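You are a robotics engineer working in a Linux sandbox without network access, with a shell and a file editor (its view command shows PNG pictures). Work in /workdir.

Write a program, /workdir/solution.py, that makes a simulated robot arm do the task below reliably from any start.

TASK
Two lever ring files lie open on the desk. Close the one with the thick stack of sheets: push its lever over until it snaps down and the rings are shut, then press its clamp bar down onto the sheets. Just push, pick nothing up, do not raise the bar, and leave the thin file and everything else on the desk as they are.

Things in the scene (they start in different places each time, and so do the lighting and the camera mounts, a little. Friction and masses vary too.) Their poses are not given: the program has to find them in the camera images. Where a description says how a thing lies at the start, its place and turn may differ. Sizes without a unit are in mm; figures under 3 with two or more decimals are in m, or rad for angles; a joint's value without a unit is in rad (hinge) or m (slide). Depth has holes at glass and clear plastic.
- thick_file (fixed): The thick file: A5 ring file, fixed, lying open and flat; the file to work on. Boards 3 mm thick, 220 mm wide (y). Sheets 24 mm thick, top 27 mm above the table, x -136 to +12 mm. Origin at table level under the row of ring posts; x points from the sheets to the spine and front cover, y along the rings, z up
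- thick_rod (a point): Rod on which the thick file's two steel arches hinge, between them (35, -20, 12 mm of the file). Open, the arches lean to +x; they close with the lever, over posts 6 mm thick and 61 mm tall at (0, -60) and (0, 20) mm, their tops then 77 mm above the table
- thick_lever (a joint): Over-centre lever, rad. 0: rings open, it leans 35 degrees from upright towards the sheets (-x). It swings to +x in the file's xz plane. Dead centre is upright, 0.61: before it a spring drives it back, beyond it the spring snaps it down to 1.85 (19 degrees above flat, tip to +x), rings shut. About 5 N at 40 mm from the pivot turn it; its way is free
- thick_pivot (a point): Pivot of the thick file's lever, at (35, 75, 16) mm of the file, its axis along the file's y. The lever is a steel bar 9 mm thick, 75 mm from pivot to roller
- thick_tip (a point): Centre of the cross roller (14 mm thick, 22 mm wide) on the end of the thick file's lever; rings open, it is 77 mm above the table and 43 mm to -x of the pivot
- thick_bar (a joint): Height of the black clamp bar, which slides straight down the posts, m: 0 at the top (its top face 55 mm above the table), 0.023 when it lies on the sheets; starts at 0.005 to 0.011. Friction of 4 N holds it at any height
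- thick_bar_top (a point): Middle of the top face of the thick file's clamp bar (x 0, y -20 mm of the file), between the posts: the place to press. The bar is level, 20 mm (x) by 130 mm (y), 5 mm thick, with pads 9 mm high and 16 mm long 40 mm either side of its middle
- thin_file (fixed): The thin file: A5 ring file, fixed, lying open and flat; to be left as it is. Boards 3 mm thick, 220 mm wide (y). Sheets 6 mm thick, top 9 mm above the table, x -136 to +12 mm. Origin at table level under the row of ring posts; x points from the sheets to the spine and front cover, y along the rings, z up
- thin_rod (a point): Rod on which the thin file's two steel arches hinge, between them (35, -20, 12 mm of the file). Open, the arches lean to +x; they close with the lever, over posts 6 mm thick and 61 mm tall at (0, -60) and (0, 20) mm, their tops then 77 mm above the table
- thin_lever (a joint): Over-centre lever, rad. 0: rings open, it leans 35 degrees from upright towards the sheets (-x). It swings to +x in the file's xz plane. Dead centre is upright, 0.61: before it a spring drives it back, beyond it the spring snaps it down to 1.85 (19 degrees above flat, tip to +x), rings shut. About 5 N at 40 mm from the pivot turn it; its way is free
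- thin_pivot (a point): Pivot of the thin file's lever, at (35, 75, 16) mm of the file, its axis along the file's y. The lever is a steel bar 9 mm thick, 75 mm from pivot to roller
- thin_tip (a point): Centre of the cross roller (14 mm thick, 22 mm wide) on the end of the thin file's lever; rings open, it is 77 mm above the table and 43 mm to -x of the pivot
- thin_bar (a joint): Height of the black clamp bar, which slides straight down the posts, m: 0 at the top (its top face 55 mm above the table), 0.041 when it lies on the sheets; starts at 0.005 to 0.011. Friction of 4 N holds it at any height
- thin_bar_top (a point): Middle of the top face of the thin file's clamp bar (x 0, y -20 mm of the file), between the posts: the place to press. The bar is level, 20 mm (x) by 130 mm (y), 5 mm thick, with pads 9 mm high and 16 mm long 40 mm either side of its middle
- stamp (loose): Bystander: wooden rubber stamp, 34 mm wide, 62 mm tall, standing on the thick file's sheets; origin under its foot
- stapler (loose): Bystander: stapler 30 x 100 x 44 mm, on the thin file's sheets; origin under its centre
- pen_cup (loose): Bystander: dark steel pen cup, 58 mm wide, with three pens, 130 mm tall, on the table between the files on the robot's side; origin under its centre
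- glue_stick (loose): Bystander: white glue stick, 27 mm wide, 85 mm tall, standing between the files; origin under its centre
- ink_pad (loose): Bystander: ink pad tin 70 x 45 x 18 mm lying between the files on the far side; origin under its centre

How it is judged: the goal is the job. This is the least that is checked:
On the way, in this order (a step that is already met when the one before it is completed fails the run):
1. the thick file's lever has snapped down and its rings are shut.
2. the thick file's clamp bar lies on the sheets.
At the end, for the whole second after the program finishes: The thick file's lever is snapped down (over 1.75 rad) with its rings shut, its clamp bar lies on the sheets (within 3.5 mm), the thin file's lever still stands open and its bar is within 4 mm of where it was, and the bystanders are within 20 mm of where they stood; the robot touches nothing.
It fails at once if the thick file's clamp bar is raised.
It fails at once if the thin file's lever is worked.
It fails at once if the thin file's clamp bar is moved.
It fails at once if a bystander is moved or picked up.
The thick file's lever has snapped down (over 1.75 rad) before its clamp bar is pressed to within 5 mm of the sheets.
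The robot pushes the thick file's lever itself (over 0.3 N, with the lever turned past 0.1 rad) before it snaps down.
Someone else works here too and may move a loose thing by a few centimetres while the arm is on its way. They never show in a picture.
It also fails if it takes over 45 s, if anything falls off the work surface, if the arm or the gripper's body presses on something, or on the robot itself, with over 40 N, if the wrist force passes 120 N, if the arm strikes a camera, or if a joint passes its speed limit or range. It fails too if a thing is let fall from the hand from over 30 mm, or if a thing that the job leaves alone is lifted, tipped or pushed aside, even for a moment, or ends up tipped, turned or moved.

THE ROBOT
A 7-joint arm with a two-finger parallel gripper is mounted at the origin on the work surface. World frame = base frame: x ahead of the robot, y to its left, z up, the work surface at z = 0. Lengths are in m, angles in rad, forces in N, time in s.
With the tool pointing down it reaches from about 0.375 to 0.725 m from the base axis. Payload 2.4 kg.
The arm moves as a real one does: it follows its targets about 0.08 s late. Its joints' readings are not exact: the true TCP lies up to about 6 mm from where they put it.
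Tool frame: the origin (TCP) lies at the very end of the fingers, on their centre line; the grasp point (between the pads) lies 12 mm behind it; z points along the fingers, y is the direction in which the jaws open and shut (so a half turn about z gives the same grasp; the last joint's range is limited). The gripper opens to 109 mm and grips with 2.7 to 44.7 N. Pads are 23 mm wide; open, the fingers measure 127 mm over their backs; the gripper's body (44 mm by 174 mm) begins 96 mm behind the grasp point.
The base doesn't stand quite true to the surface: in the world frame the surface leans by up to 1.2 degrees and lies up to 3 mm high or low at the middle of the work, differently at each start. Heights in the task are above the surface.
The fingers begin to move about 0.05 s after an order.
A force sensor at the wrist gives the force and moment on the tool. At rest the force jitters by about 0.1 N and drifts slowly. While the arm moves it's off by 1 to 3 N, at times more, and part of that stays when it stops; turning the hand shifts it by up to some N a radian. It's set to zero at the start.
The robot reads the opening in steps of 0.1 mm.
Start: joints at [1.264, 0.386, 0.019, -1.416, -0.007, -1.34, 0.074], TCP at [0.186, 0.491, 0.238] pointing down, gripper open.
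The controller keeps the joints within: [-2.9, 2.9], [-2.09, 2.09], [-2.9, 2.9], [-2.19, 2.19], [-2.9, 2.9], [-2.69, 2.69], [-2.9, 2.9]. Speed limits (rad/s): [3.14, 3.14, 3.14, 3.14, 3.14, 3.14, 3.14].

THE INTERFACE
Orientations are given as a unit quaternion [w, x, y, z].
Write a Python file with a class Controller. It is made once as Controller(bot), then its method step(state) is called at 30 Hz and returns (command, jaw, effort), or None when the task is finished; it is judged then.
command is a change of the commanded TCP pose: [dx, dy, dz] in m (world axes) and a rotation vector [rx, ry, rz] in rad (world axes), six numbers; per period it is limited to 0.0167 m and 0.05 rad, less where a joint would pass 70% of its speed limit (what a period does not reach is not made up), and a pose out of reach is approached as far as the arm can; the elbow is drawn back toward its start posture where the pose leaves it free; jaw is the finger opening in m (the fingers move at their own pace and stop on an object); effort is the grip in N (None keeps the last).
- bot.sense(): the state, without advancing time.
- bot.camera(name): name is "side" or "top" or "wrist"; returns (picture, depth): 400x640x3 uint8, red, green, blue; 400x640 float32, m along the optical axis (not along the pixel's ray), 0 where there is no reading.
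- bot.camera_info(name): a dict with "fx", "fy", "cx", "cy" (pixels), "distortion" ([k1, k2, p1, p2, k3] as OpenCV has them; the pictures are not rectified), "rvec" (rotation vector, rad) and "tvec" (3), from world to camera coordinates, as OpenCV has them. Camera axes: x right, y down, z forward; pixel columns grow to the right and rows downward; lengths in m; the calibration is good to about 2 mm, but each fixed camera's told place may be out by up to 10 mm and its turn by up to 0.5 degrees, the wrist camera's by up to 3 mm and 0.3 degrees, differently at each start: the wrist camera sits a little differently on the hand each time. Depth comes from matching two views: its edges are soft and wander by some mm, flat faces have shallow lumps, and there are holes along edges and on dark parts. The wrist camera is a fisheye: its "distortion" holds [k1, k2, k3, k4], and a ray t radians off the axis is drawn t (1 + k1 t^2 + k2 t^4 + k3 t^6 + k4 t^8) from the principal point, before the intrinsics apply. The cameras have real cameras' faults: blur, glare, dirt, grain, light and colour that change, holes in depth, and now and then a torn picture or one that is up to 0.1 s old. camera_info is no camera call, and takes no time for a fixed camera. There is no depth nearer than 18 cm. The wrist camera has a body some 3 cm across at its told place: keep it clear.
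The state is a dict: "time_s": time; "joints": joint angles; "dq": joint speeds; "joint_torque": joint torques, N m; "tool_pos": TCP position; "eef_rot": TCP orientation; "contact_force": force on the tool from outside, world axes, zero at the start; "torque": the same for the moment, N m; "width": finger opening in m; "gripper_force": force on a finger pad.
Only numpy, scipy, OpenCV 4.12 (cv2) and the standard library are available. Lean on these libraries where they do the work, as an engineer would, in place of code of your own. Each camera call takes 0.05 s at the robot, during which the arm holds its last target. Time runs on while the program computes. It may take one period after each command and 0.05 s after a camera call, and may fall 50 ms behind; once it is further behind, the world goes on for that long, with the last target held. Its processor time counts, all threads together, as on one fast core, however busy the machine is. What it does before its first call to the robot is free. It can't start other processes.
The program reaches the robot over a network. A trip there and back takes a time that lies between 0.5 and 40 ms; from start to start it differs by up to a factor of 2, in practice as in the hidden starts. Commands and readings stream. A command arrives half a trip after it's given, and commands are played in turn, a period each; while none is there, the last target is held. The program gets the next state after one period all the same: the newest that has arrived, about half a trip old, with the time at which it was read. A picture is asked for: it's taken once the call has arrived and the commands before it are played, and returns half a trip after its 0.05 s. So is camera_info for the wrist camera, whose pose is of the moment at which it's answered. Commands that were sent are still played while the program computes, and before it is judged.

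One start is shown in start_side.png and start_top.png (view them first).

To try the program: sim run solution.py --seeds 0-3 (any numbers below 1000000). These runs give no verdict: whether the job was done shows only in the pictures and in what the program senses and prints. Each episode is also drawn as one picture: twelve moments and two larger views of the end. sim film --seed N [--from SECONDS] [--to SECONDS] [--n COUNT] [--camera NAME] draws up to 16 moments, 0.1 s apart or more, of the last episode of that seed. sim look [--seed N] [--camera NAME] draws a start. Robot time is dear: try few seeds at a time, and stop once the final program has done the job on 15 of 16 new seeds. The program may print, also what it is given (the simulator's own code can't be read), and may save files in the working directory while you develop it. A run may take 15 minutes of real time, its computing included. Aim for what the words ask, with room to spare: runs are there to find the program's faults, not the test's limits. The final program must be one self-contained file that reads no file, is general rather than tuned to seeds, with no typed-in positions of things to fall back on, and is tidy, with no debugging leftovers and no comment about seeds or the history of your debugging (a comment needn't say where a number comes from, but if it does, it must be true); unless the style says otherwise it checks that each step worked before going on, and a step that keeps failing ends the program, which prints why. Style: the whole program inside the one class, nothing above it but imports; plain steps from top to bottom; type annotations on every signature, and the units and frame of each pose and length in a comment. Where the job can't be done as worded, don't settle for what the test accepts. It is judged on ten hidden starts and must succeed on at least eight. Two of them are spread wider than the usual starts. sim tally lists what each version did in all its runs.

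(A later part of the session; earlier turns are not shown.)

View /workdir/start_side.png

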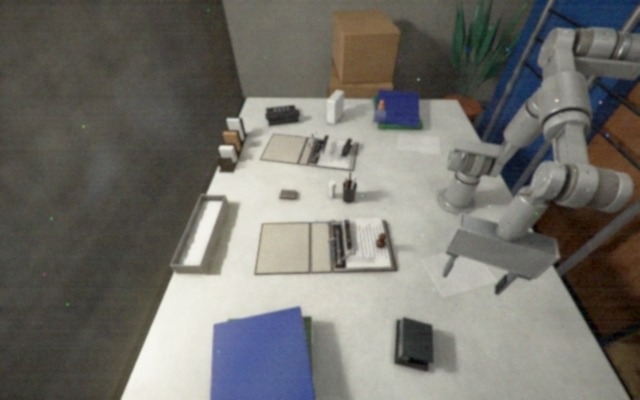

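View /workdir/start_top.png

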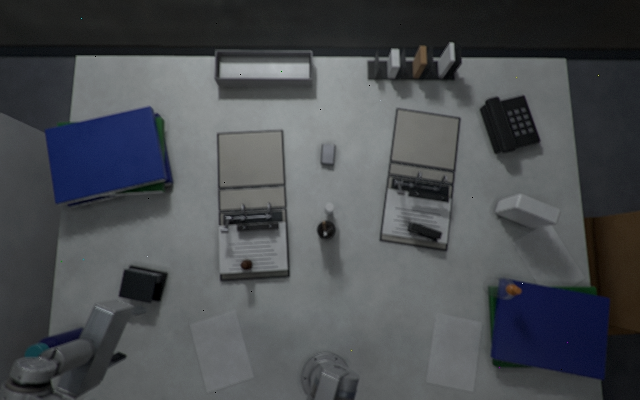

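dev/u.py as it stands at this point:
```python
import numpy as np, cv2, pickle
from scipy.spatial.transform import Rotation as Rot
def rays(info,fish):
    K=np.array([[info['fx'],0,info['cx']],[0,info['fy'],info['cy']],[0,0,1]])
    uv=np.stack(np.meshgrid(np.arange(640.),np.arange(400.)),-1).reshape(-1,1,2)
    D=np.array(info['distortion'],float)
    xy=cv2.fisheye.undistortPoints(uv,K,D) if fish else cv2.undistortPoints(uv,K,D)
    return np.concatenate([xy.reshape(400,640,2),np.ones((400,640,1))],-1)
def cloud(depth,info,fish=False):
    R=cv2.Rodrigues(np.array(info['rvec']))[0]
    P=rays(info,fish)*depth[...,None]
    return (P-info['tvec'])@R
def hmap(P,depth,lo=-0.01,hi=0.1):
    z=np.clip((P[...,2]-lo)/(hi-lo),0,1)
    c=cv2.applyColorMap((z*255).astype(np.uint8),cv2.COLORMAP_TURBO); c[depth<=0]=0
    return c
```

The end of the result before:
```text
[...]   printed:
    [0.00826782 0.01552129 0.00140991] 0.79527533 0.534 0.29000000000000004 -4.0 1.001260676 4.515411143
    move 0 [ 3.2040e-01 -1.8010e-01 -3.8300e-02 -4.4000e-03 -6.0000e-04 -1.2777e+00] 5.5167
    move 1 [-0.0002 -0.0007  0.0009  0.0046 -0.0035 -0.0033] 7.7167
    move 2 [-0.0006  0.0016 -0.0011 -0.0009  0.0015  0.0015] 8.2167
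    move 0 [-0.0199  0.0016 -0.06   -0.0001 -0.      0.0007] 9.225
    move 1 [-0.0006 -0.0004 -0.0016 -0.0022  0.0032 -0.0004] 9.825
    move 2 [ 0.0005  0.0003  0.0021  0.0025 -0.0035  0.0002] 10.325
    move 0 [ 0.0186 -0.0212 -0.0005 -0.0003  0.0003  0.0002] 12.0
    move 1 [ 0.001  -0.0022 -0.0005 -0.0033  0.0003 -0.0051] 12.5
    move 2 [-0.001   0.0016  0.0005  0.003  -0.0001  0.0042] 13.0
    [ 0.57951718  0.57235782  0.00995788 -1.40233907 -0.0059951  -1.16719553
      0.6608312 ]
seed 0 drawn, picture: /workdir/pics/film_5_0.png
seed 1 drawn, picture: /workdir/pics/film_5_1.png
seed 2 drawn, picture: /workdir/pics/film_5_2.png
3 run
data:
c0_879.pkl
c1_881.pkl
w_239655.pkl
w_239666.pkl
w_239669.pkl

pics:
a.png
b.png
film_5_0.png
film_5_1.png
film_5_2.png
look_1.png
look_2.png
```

```bash
cd /workdir; cat > dev/v2.py <<'E'
import sys,glob; sys.path.insert(0,'dev')
from u import *
for j,f in enumerate(sorted(glob.glob('data/w_*.pkl'))):
    d=pickle.load(open(f,'rb')); r=[]
    for fr,info,st in d['wrist']:
        im,dp=fr[0]; r.append(np.hstack([im[...,::-1],hmap(cloud(dp,info,True),dp)]))
    cv2.imwrite('pics/w%d.png'%j,cv2.resize(np.vstack(r),None,fx=1.3,fy=1.3))
E
python3 dev/v2.py
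```

View /workdir/pics/w0.png

View /workdir/pics/w2.png

View /workdir/pics/film_5_1.png

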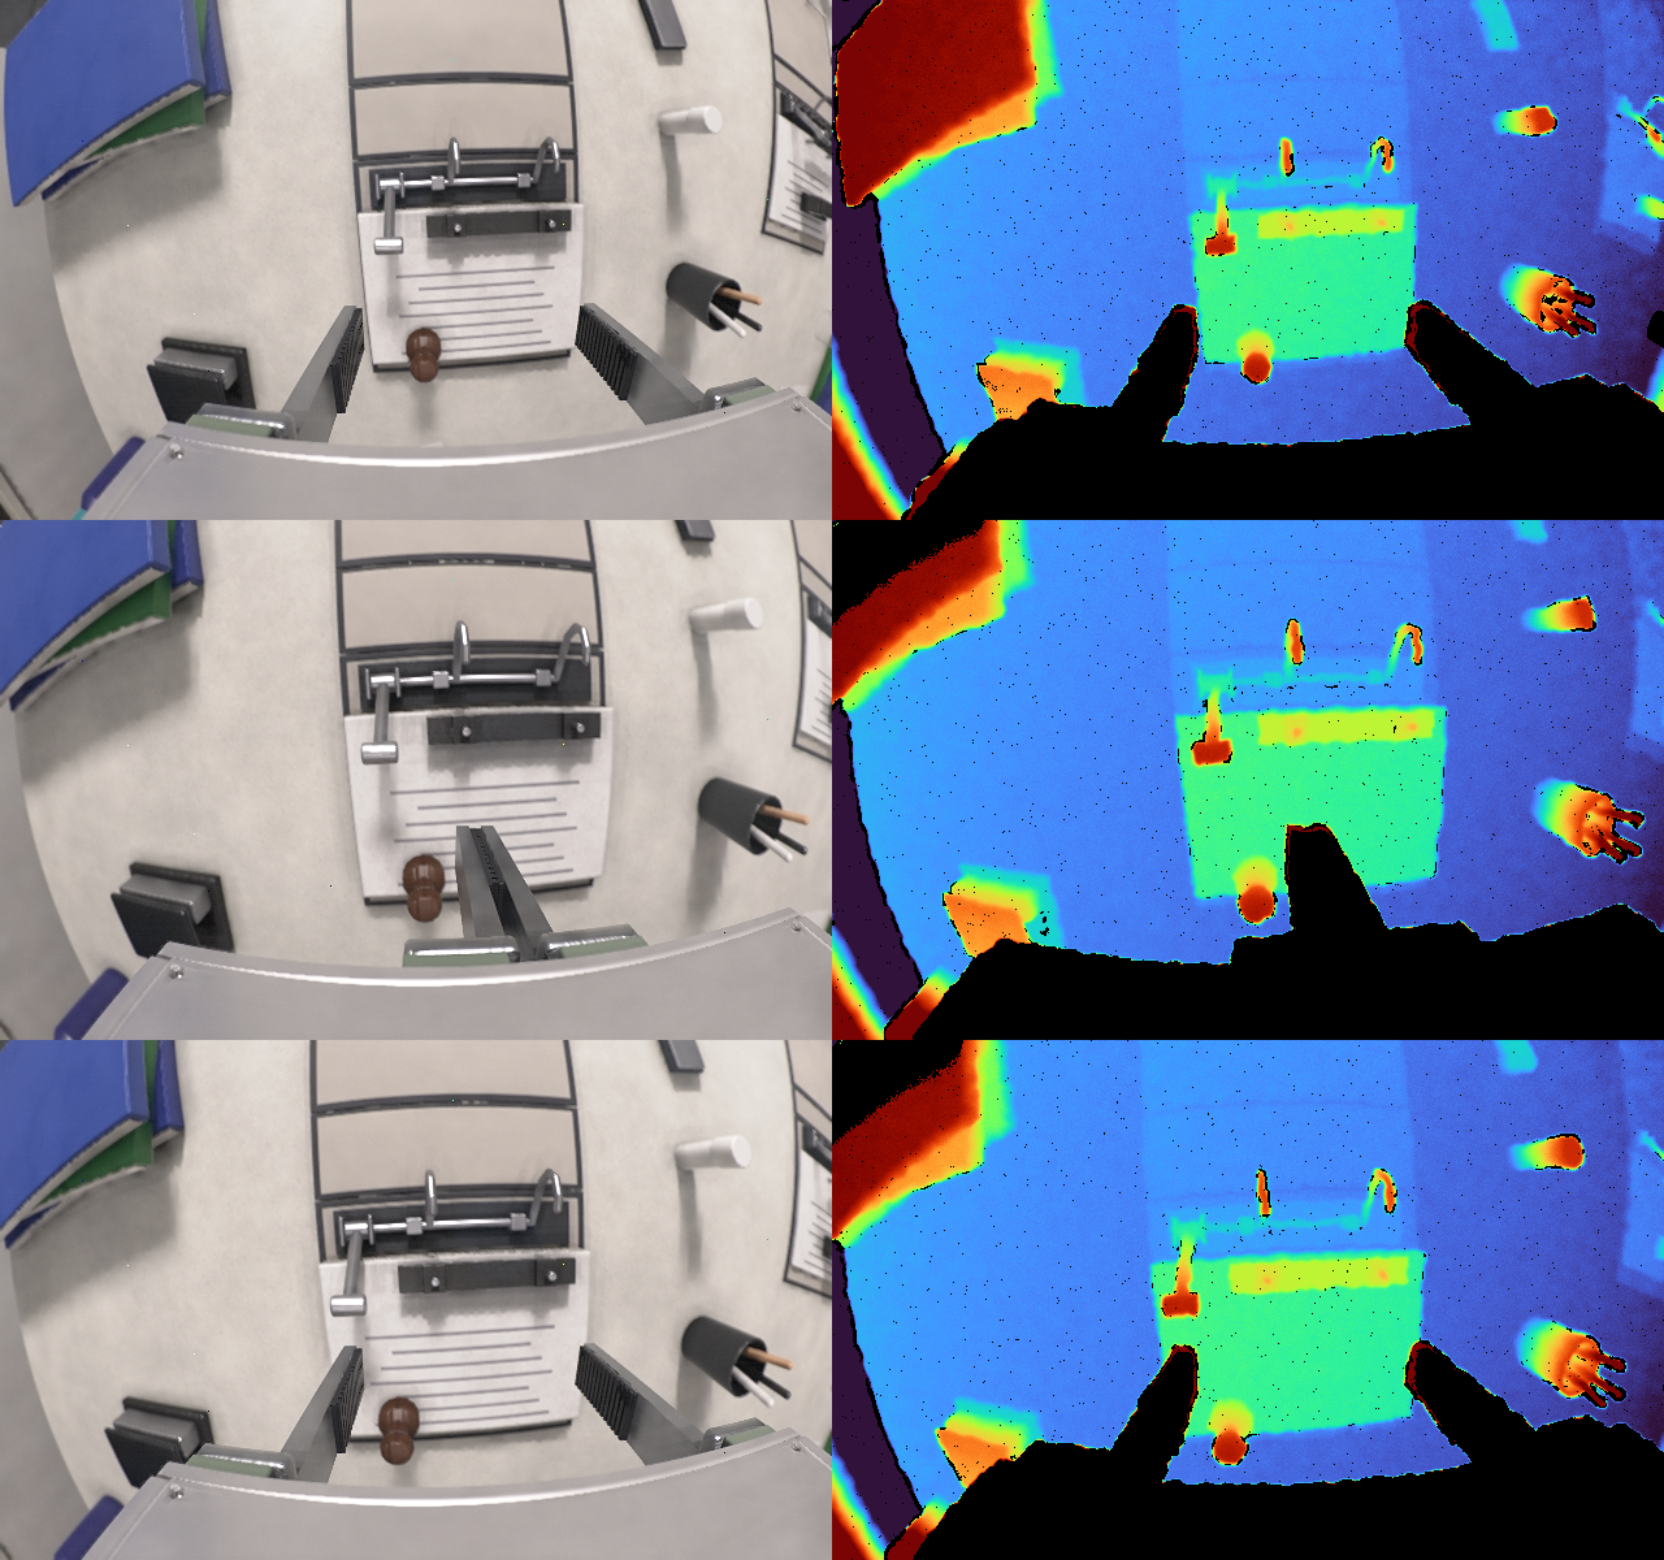

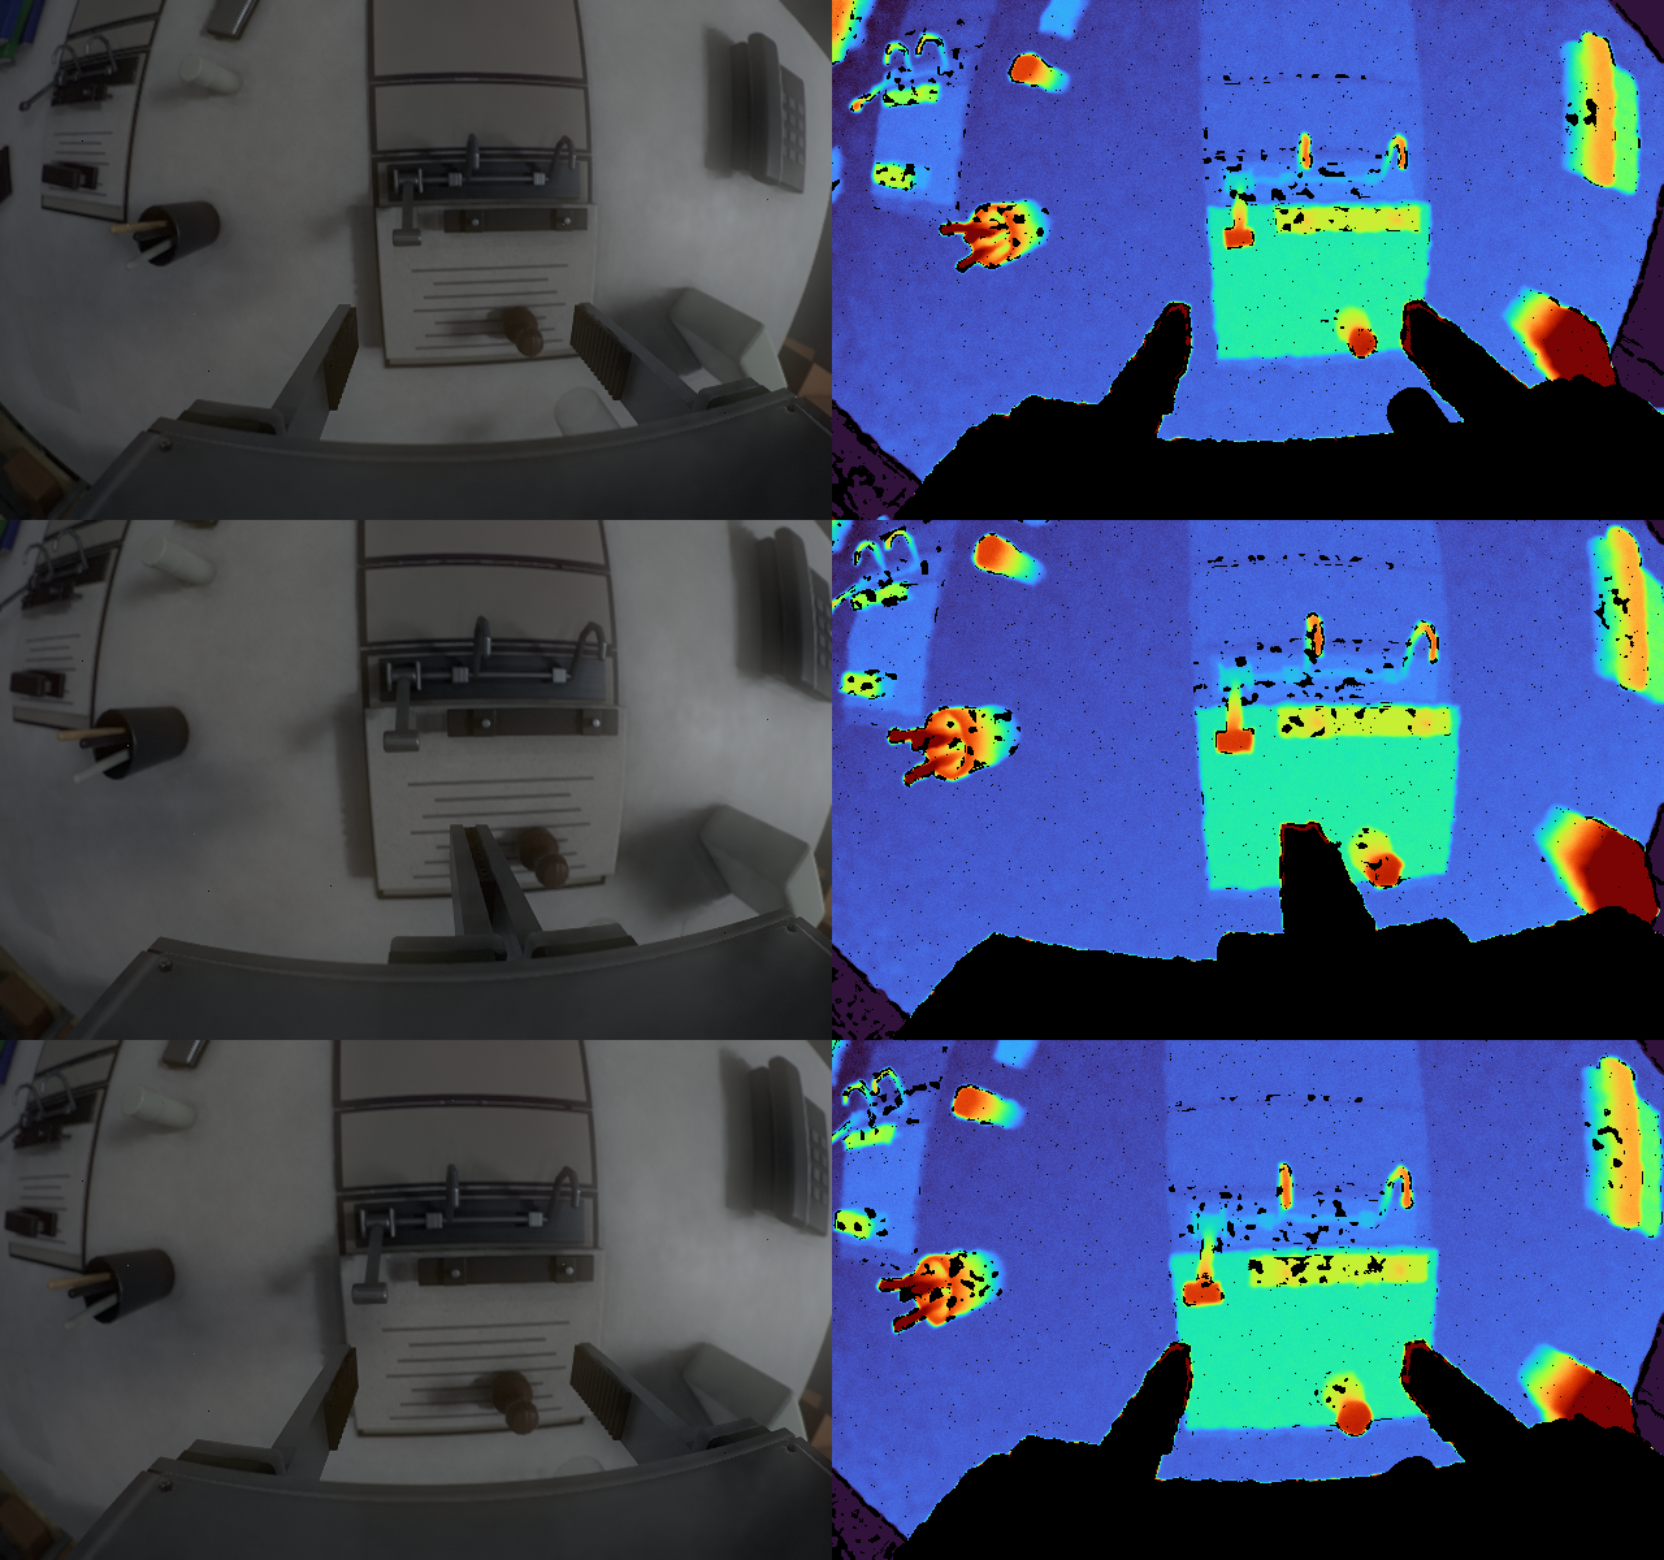

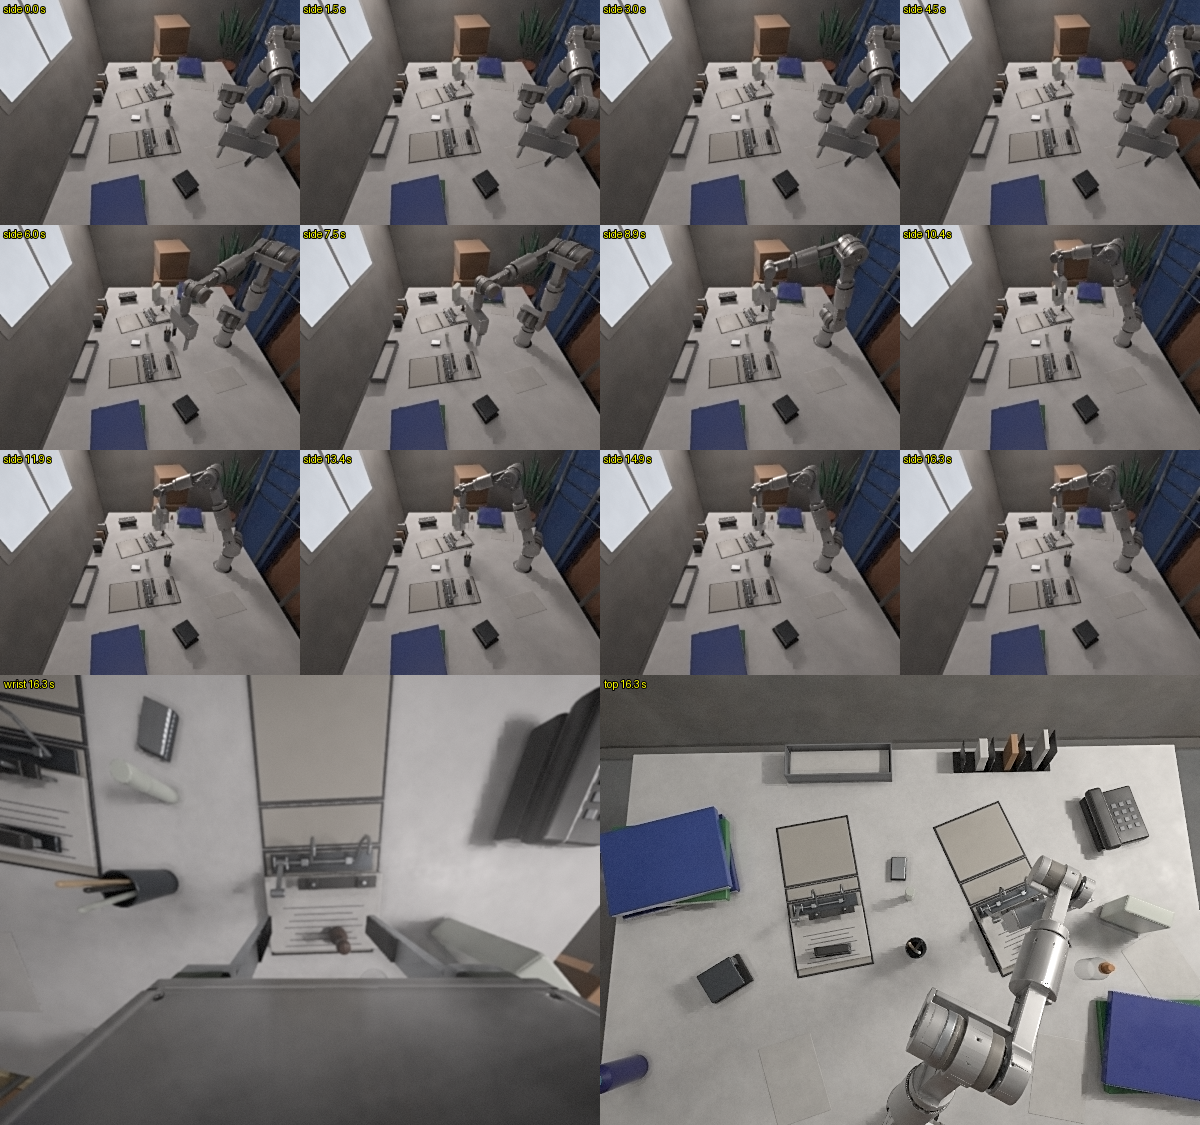

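```bash
cd /workdir; cat > solution.py <<'E'
from collections.abc import Generator
from typing import Any

import cv2
import numpy as np
from scipy.spatial.transform import Rotation
from scipy.stats import binned_statistic_2d


class Controller:
    """Closes the thick ring file: pushes its lever over, then presses its clamp bar down.

    Lengths are in m, angles in rad, forces in N and times in s.
    World frame: the robot's base. Desk frame: the world levelled onto the desk's surface.
    File frame: origin on the desk under the ring posts, x towards the spine, y along the
    rings, z up. A box is (x_min, x_max, y_min, y_max), in the file frame.
    """

    RATE = 30  # commands per second
    TRIES = 3  # attempts at each step

    # The thick file (m, file frame).
    SHEETS_TOP = 0.027
    BAR_MIDDLE = np.array([0.0, -0.020])  # x, y
    BAR_THICKNESS = 0.005
    PIVOT = np.array([0.035, 0.075, 0.016])
    LEVER_LENGTH = 0.075
    ROLLER_RADIUS = 0.007
    LEVER_OPEN = np.radians(-35)  # rad from upright, positive towards +x
    LEVER_SHUT = np.radians(71)  # rad, likewise

    # The open thick file from above, part by part: weight, lowest and highest top (m), boxes.
    TEMPLATE = (
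        (2.0, 0.018, 0.036, ((-0.136, -0.012, -0.105, 0.105),)),  # sheets
        (1.0, 0.036, 0.070, ((-0.010, 0.010, -0.085, 0.045),)),  # clamp bar
        (0.3, 0.055, 0.100, ((-0.015, -0.001, 0.064, 0.086),)),  # roller
        (1.5, -0.020, 0.018, ((-0.165, -0.136, -0.105, 0.105),  # low ground all round
                              (-0.136, 0.012, 0.105, 0.135),
                              (-0.136, 0.012, -0.135, -0.105),
                              (0.012, 0.028, -0.105, 0.060),
                              (0.100, 0.140, -0.105, 0.105))),
    )
    TEMPLATE_RADIUS = 0.200  # m, holds every box at any turn
    GOOD_MATCH = 0.5  # on a scale from -1 (all wrong) to 1 (all right)

    # The hand: pointing down, jaws along the file's y, fingers all but shut as one pusher.
    JAW = 0.003  # m
    PUSHER_HALF = np.array([0.0115, 0.0105])  # m, half its size along the file's x and y
    TRAVEL_HEIGHT = 0.240  # m, world z of the TCP on the way to the file
    LOOK_FROM = np.array([-0.040, 0.010, 0.140])  # m, file frame: TCP for wrist pictures
    HOVER_HEIGHT = 0.115  # m, file frame: TCP clear of lever, rings and stamp
    BUMP_FORCE = 10.0  # N, stops a move that should be free
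    JAM_FORCE = 20.0  # N, stops the push on the lever
    SEATED_FORCE = 14.0  # N, well over the bar's friction: the bar is on the sheets

    def __init__(self, bot: Any) -> None:
        self.bot = bot
        self.state: dict[str, Any] = bot.sense()
        self.rays: dict[str, np.ndarray] = {}
        self.file_origin = np.zeros(3)  # m, world frame; set by locate_file
        self.file_turn = Rotation.identity()  # file axes to world axes; set by locate_file
        self.commands = self.run()

    def step(self, state: dict[str, Any]) -> tuple[np.ndarray, float, None] | None:
        self.state = state
        try:
            return next(self.commands), self.JAW, None
        except StopIteration:
            print("Done: the rings are shut and the clamp bar lies on the sheets.")
        except RuntimeError as reason:
            print(f"Giving up: {reason}.")
        return None

    # ---------------------------------------------------------------- the job

    def run(self) -> Generator[np.ndarray, None, None]:
        self.find_file()
        yield from self.travel_to_file()
        scene = yield from self.survey_file()
        scene = yield from self.shut_rings(scene)
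        yield from self.seat_bar(scene)

    def find_file(self) -> None:
        """Step 1: find the thick file roughly, anywhere in reach, with a fixed camera."""
        yaws = np.radians(np.arange(-180, 180, 6))
        for camera in ("top", "side", "top"):
            cloud = self.scan(camera, frames=7)
            # Search square: middle and half size in m, world frame.
            if self.locate_file(cloud, np.array([0.5, 0.0]), 0.45, 0.006, yaws):
                return
        raise RuntimeError("the fixed cameras show no open file with a thick stack of sheets")

    def travel_to_file(self) -> Generator[np.ndarray, None, None]:
        """Step 2: swing round the base, high over the desk, to above the file."""
        yield from self.pause(0.1)
        ends = np.array([self.state["tool_pos"], self.to_world(self.LOOK_FROM)])
        radii = np.linspace(*np.hypot(ends[:, 0], ends[:, 1]), 30)
        bearings = np.linspace(*np.arctan2(ends[:, 1], ends[:, 0]), 30)
        arc = np.column_stack([radii * np.cos(bearings), radii * np.sin(bearings),
                               np.full(30, self.TRAVEL_HEIGHT)])  # m, world frame
        yield from self.follow(self.to_file(arc[1:]), speed=0.35)

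    def survey_file(self) -> Generator[np.ndarray, None, np.ndarray]:
        """Step 3: locate the file finely with the wrist camera. Returns the scene (m, file frame)."""
        for _ in range(self.TRIES):
            cloud = self.to_world((yield from self.look()))
            yaws = self.file_turn.as_euler("ZYX")[0] + np.radians(np.arange(-9, 10))
            if self.locate_file(cloud, self.file_origin[:2], 0.035, 0.002, yaws):
                return self.to_file(cloud)
        raise RuntimeError("the wrist camera does not confirm the thick file")

    def shut_rings(self, scene: np.ndarray) -> Generator[np.ndarray, None, np.ndarray]:
        """Step 4: push the roller past dead centre. Takes and returns the scene (m, file frame)."""
        for _ in range(self.TRIES):
            if self.roller_is_at(scene, self.LEVER_OPEN):
                yield from self.push_lever(scene)
            scene = yield from self.look()
            if self.roller_is_at(scene, self.LEVER_SHUT):
                return scene
        raise RuntimeError("the lever has not snapped down")

    def seat_bar(self, scene: np.ndarray) -> Generator[np.ndarray, None, None]:
        """Step 5: press the clamp bar onto the sheets. Takes the scene (m, file frame)."""
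        for _ in range(self.TRIES):
            felt_seated = yield from self.press_bar(scene)
            scene = yield from self.look()
            gap = self.gap_under_bar(scene)
            # The black bar may give no depth; then the touch alone decides.
            if felt_seated if gap is None else gap < 0.002:
                return
        raise RuntimeError("the clamp bar does not lie on the sheets")

    # ---------------------------------------------------------------- the two pushes

    def push_lever(self, scene: np.ndarray) -> Generator[np.ndarray, None, None]:
        """Come down behind the roller, carry it along its arc and on past upright, then lift."""
        # TCP relative to the roller's centre while pushing (m, file frame).
        contact = np.array([-self.ROLLER_RADIUS - self.PUSHER_HALF[0], 0.0, -0.012])
        arc = np.array([self.roller_centre(angle) + contact
                        for angle in np.linspace(self.LEVER_OPEN, 0.0, 8)])
        path = np.vstack([arc, arc[-1] + [0.030, 0.0, 0.0]])  # m, file frame

        # Start where the stamp leaves room: back from the roller and aside (m, file frame).
        behind = scene[scene[:, 0] < arc[0, 0] - 0.005]
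        starts = [arc[0] + [-back, aside, 0.0]
                  for back in (0.012, 0.006) for aside in (0.0, 0.008, -0.008)]
        start = next((start for start in starts if self.is_free_above(behind, start)), None)
        if start is None:
            print("There is no room for the fingers behind the lever.")
            return

        yield from self.move_to(np.array([*start[:2], self.HOVER_HEIGHT]))
        if (yield from self.follow(start, speed=0.08)):
            yield from self.follow(path, speed=0.06, force_limit=self.JAM_FORCE)
        yield from self.lift()

    def press_bar(self, scene: np.ndarray) -> Generator[np.ndarray, None, bool]:
        """Press on the bar's middle until it stops, then lift. True if it stopped at the sheets."""
        seated = np.array([*self.BAR_MIDDLE, self.SHEETS_TOP + self.BAR_THICKNESS])  # m, file frame
        above = seated + [0.0, 0.0, 0.026]  # m, file frame: clear of the bar at its highest
        if not self.is_free_above(scene, above + [0.0, 0.0, 0.006]):
            print("Something is in the way over the clamp bar.")
            return False

        yield from self.move_to(np.array([*self.BAR_MIDDLE, self.HOVER_HEIGHT]))
        stopped = False
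        if (yield from self.follow(above, speed=0.08)):
            stopped = not (yield from self.follow(seated - [0.0, 0.0, 0.014], speed=0.012,
                                                  force_limit=self.SEATED_FORCE, eased=False))
        felt_seated = stopped and abs(self.tcp()[2] - seated[2]) < 0.006
        yield from self.lift()
        return felt_seated

    # ---------------------------------------------------------------- seeing

    def look(self) -> Generator[np.ndarray, None, np.ndarray]:
        """Go to the viewing pose and return the wrist camera's points (m, file frame)."""
        yield from self.move_to(self.LOOK_FROM)
        scene = self.to_file(self.scan("wrist", frames=5))
        yield from self.pause(0.1)
        return scene[scene[:, 2] < self.HOVER_HEIGHT]  # leaves out the fingers

    def scan(self, camera: str, frames: int) -> np.ndarray:
        """Points (m, world frame) from the median of several depth pictures, which fills holes."""
        depths = np.sort([self.bot.camera(camera)[1].ravel() for _ in range(frames)], axis=0)
        info = self.bot.camera_info(camera)
        readings = np.count_nonzero(depths, axis=0)
        seen = np.flatnonzero(readings)
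        depth = depths[frames - 1 - readings[seen] // 2, seen]  # holes are 0 and sort first

        if camera not in self.rays:
            matrix = np.array([[info["fx"], 0, info["cx"]], [0, info["fy"], info["cy"]], [0, 0, 1]])
            pixels = np.dstack(np.meshgrid(np.arange(640.0), np.arange(400.0))).reshape(-1, 1, 2)
            undistort = cv2.fisheye.undistortPoints if camera == "wrist" else cv2.undistortPoints
            ideal = undistort(pixels, matrix, np.asarray(info["distortion"], float))[:, 0]
            self.rays[camera] = np.column_stack([ideal, np.ones(len(ideal))])
        points = self.rays[camera][seen] * depth[:, None]  # m, camera frame
        return Rotation.from_rotvec(info["rvec"]).apply(points - info["tvec"], inverse=True)

    def locate_file(self, cloud: np.ndarray, middle: np.ndarray, reach: float, cell: float,
                    yaws: np.ndarray) -> bool:
        """Match the template to `cloud` (m, world frame); keep the file's pose if it fits.

        The origin is sought within `reach` (m) of `middle` (x, y in m, world frame), on a grid
        of `cell` (m), at each of `yaws` (rad about z).
        """
        margin = round(self.TEMPLATE_RADIUS / cell)  # cells
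        span = round(reach / cell)  # cells
        edges = (np.arange(-span - margin, span + margin + 2) - 0.5) * cell  # m, desk frame
        cloud = cloud[np.all(np.abs(cloud[:, :2] - middle) < edges[-1], axis=1)
                      & (cloud[:, 2] > -0.04) & (cloud[:, 2] < self.HOVER_HEIGHT)]
        if len(cloud) < 5000:
            return False
        desk_origin, desk_turn = self.fit_desk(cloud, middle)
        points = desk_turn.apply(cloud - desk_origin, inverse=True)  # m, desk frame
        heights = binned_statistic_2d(*points.T, statistic="max", bins=[edges, edges]).statistic

        # Each cell votes on each part: 1 at that part's height, -1 at another, 0 if unseen.
        votes = np.dstack([np.where((heights > low) & (heights < high), 1, -1) * np.isfinite(heights)
                           for _, low, high, _ in self.TEMPLATE]).astype(np.float32)
        scores = np.array([cv2.matchTemplate(votes, self.draw_template(yaw, cell, margin), cv2.TM_CCORR)
                           for yaw in yaws])
        if scores.max() < self.GOOD_MATCH:
            return False
        turn, row, column = np.unravel_index(scores.argmax(), scores.shape)
        self.file_origin = desk_origin + desk_turn.apply([(row - span) * cell, (column - span) * cell, 0])
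        self.file_turn = desk_turn * Rotation.from_euler("z", yaws[turn])
        return True

    @staticmethod
    def fit_desk(cloud: np.ndarray, middle: np.ndarray) -> tuple[np.ndarray, Rotation]:
        """The desk frame at `middle` (x, y in m, world frame): its origin (m, world) and turn."""
        sample = cloud[::7]
        terms = np.column_stack([sample[:, :2] - middle, np.ones(len(sample))])
        plane = np.array([0.0, 0.0, np.percentile(sample[:, 2], 30)])  # two slopes and a height
        for band in (0.015, 0.010, 0.006, 0.004, 0.002, 0.002):  # m either side of the plane
            near = np.abs(terms @ plane - sample[:, 2]) < band
            plane = np.linalg.lstsq(terms[near], sample[near, 2], rcond=None)[0]
        return np.array([*middle, plane[2]]), Rotation.from_rotvec([plane[1], -plane[0], 0.0])

    def draw_template(self, yaw: float, cell: float, margin: int) -> np.ndarray:
        """The parts' weights, one channel each, for a file at `yaw` (rad) on cells of `cell` (m)."""
        grid = np.mgrid[-margin:margin + 1, -margin:margin + 1] * cell  # m, desk frame
        x, y = np.tensordot(Rotation.from_euler("z", -yaw).as_matrix()[:2, :2], grid, 1)  # m, file frame
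        layers = []
        for weight, _, _, boxes in self.TEMPLATE:
            mask = np.any([self.in_box(x, y, box) for box in boxes], axis=0)
            layers.append(mask * weight / mask.sum())
        return (np.dstack(layers) / np.sum(layers)).astype(np.float32)

    @staticmethod
    def in_box(x: np.ndarray, y: np.ndarray, box: tuple[float, ...]) -> np.ndarray:
        """Which of the places x, y (m, file frame) lie in `box`."""
        return (x > box[0]) & (x < box[1]) & (y > box[2]) & (y < box[3])

    def roller_centre(self, angle: float) -> np.ndarray:
        """The roller's centre (m, file frame) with the lever at `angle` (rad from upright)."""
        return self.PIVOT + self.LEVER_LENGTH * np.array([np.sin(angle), 0.0, np.cos(angle)])

    def roller_is_at(self, scene: np.ndarray, angle: float) -> bool:
        """Whether `scene` (m, file frame) shows the roller with the lever at `angle` (rad)."""
        offsets = scene - self.roller_centre(angle)
        return np.count_nonzero(np.all(np.abs(offsets) < [0.012, 0.016, 0.012], axis=1)) >= 30

    def gap_under_bar(self, scene: np.ndarray) -> float | None:
        """The gap (m) between clamp bar and sheets in `scene` (m, file frame); None if unseen."""
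        x, y, z = scene.T
        bar = z[self.in_box(x, y, (-0.005, 0.005, -0.045, 0.005))]
        sheets = z[self.in_box(x, y, (-0.050, -0.022, -0.060, 0.020))]
        if min(len(bar), len(sheets)) < 50:
            return None
        return float(np.median(bar) - np.median(sheets)) - self.BAR_THICKNESS

    def is_free_above(self, scene: np.ndarray, tcp: np.ndarray) -> bool:
        """Whether the fingers can come straight down to `tcp` in `scene` (both m, file frame)."""
        room = 0.006  # m, kept free round the fingers and under them
        inside = np.all(np.abs(scene[:, :2] - tcp[:2]) < self.PUSHER_HALF + room, axis=1)
        return np.count_nonzero(inside & (scene[:, 2] > tcp[2] - room)) < 15

    # ---------------------------------------------------------------- moving

    def to_world(self, points: np.ndarray) -> np.ndarray:
        """File frame to world frame (m)."""
        return self.file_turn.apply(points) + self.file_origin

    def to_file(self, points: np.ndarray) -> np.ndarray:
        """World frame to file frame (m)."""
        return self.file_turn.apply(points - self.file_origin, inverse=True)

    def tcp(self) -> np.ndarray:
        """The TCP as the arm reads it (m, file frame)."""
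        return self.to_file(self.state["tool_pos"])

    def lift(self) -> Generator[np.ndarray, None, None]:
        """Raise the fingers straight up, clear of the file."""
        yield from self.follow(np.array([*self.tcp()[:2], self.HOVER_HEIGHT]), speed=0.15,
                               force_limit=np.inf)

    def move_to(self, target: np.ndarray) -> Generator[np.ndarray, None, None]:
        """Move through free space to `target` (m, file frame) and check the arrival."""
        for _ in range(self.TRIES):
            yield from self.follow(target, speed=0.2)
            if np.linalg.norm(self.tcp() - target) < 0.004:
                return
        raise RuntimeError("the arm is blocked, or the file is out of its reach")

    def follow(self, path: np.ndarray, speed: float, force_limit: float = BUMP_FORCE,
               eased: bool = True) -> Generator[np.ndarray, None, bool]:
        """Lead the TCP through `path` (m, file frame) at up to `speed` (m/s), and let it settle.

        The hand is turned square to the file on the way. Returns False if it was stopped by a
        change of force of more than `force_limit` (N).
        """
        points = np.vstack([self.state["tool_pos"], self.to_world(path)])  # m, world frame
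        along = np.append(0.0, np.cumsum(np.linalg.norm(np.diff(points, axis=0), axis=1)))  # m
        hand = Rotation.from_quat(self.state["eef_rot"], scalar_first=True)
        turn = (self.file_turn * Rotation.from_euler("x", np.pi) * hand.inv()).as_rotvec()  # rad, world

        # An eased move peaks at 1.5 times its mean speed; the hand turns at up to 1 rad/s.
        duration = max(along[-1] / speed, np.linalg.norm(turn), 0.2) * (1.5 if eased else 1.0)
        share = np.linspace(0.0, 1.0, round(duration * self.RATE) + 1)
        if eased:
            share = share**2 * (3 - 2 * share)
        places = [np.interp(share * along[-1], along, axis) for axis in points.T]
        poses = np.column_stack([*places, np.outer(share, turn)])

        resting_force = np.array(self.state["contact_force"])
        for command in np.diff(poses, axis=0):
            if np.linalg.norm(self.state["contact_force"] - resting_force) > force_limit:
                yield from self.pause(0.25)
                return False
            yield command
        yield from self.pause(0.25)
        return True

    def pause(self, seconds: float) -> Generator[np.ndarray, None, None]:
        """Hold the last target."""
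        for _ in range(round(seconds * self.RATE)):
            yield np.zeros(6)
E
cat > dev/off.py <<'E'
import sys,glob,time; sys.path[:0]=['dev','.']
from u import *
from solution import Controller as C
np.set_printoptions(precision=4,suppress=True,linewidth=160)
class Bot:
    def set(s,fr,info): s.fr=fr;s.info=info;s.i=0
    def sense(s): return {}
    def camera(s,n): s.i+=1; return s.fr[s.i%len(s.fr)]
    def camera_info(s,n): return s.info
mt=cv2.matchTemplate; SC=[]
def m(*a): r=mt(*a); SC.append(r); return r
cv2.matchTemplate=m
def ortho(S):
    H=np.full((360,300),-1.); i=((0.18-S[:,0])*1000).astype(int); j=((0.15-S[:,1])*1000).astype(int)
    ok=(i>=0)&(i<360)&(j>=0)&(j<300); np.maximum.at(H,(i[ok],j[ok]),S[ok,2])
    im=cv2.resize(hmap(np.dstack([H]*3),H+1),None,fx=1.5,fy=1.5,interpolation=cv2.INTER_NEAREST)
    for _,_,_,bs in C.TEMPLATE:
        for a,b,c,d in bs: cv2.rectangle(im,(int((0.15-d)*1500),int((0.18-b)*1500)),(int((0.15-c)*1500),int((0.18-a)*1500)),(255,255,255))
    return im
if __name__=='__main__':
  rows=[]
  for f in sorted(glob.glob('data/w_*.pkl')):
    d=pickle.load(open(f,'rb')); b=Bot(); c=C(b); row=[]
    for n in ('side','top'):
        b.set(*d[n][0][:2]); t=time.process_time(); cl=c.scan(n,len(b.fr)); SC.clear()
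        ok=c.locate_file(cl,np.array([.5,0]),.45,.006,np.radians(np.arange(-180,180,6)))
        S=np.max(SC,0); i,j=np.unravel_index(S.argmax(),S.shape); b1=S.max(); S[max(i-15,0):i+15,max(j-15,0):j+15]=-1
        print(n,ok,b1,S.max(),c.file_origin,c.file_turn.as_euler('ZYX',degrees=True),time.process_time()-t)
    hi=cl[(cl[:,2]>0.14)&(cl[:,0]>0.2)&(cl[:,1]<0.3)&(cl[:,1]>-0.7)]; print('tall',hi[hi[:,2].argsort()[-5]] if len(hi)>5 else None)
    o,r=c.file_origin,c.file_turn
    for fr,info,st in d['wrist']:
        c.file_origin,c.file_turn=o,r
        b.set(fr,info); t=time.process_time(); cl=c.scan('wrist',4); SC.clear()
        ok=c.locate_file(cl,o[:2],.035,.002,r.as_euler('ZYX')[0]+np.radians(np.arange(-9,10)))
        S=c.to_file(cl); S=S[S[:,2]<.115]
        ro=S[np.all(abs(S-c.roller_centre(c.LEVER_OPEN))<[.012,.016,.012],1)]
        sh=np.median(S[c.in_box(S[:,0],S[:,1],(-.06,-.02,-.08,.04)),2])
        print('  ',ok,np.max(SC),c.file_origin,c.file_turn.as_euler('ZYX',degrees=True),round(time.process_time()-t,2),len(ro),np.median(ro,0),round(sh,4),c.gap_under_bar(S))
        row.append(ortho(S))
    rows.append(np.hstack(row))
  cv2.imwrite('pics/a.png',np.vstack(rows))
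E
python3 dev/off.py
```

View /workdir/pics/a.png

```text
side True 0.8316786 0.3929549 [ 0.464   0.252  -0.0005] [0.0032 0.4534 0.8103] 3.028445203
top True 0.87435913 0.44096053 [0.476  0.258  0.0075] [0.0007 0.1118 0.7351] 3.0176794879999997
tall [ 0.302  -0.4475  0.1525]
   True 0.82579345 [0.472  0.254  0.0059] [ 2.9943 -0.8213  0.8964] 1.36 316 [-0.0049  0.0745  0.0815] 0.0267 0.01213602286534059
   True 0.78352803 [0.472 0.256 0.006] [ 3.9944 -0.7409  0.9712] 1.18 528 [-0.0043  0.0735  0.0823] 0.0269 0.012202501394250592
   True 0.760239 [0.472  0.254  0.0061] [ 3.9941 -0.8266  0.9163] 1.35 472 [-0.004   0.0739  0.0817] 0.0268 0.012233585462065086
side True 0.7902635 0.3220356 [ 0.536  0.294 -0.001] [-6.0042 -0.4744  1.0063] 2.888701212999999
top True 0.7961973 0.46981615 [0.53   0.294  0.0114] [-0.0035 -0.4444  0.8917] 2.5440223779999975
tall [ 0.2758 -0.514   0.1531]
   True 0.8187605 [0.526  0.286  0.0038] [-4.0105 -1.0519  0.7649] 1.44 326 [-0.0053  0.0738  0.0811] 0.0266 0.01364672886608841
   True 0.8264257 [0.526  0.286  0.0037] [-3.0105 -0.9906  0.8177] 1.17 511 [-0.0044  0.0751  0.0821] 0.0268 0.013780533712508852
   True 0.7627977 [0.526  0.286  0.0036] [-4.0106 -1.0508  0.7832] 1.41 469 [-0.0054  0.0743  0.0816] 0.0267 0.013862202160338982
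side False 0.45814273 0.4128652 [0. 0. 0.] [0. 0. 0.] 2.8016611980000015
top True 0.7753722 0.4900723 [ 0.524  -0.294   0.0005] [18.0052  0.8834  0.6717] 2.7243446429999985
tall [ 0.3576 -0.4788  0.1582]
   True 0.82992256 [ 0.53   -0.306   0.0024] [23.0038  0.4463 -0.3573] 1.04 311 [-0.0051  0.0738  0.0814] 0.0266 0.01748767395193854
   True 0.7940869 [ 0.53   -0.306   0.0018] [23.0037  0.5536 -0.3052] 1.18 485 [-0.0054  0.074   0.0825] 0.0269 0.01762479544429463
   True 0.76905173 [ 0.53   -0.306   0.0016] [22.004   0.4271 -0.311 ] 1.15 516 [-0.0062  0.0736  0.0818] 0.0268 0.01746304000084584
```

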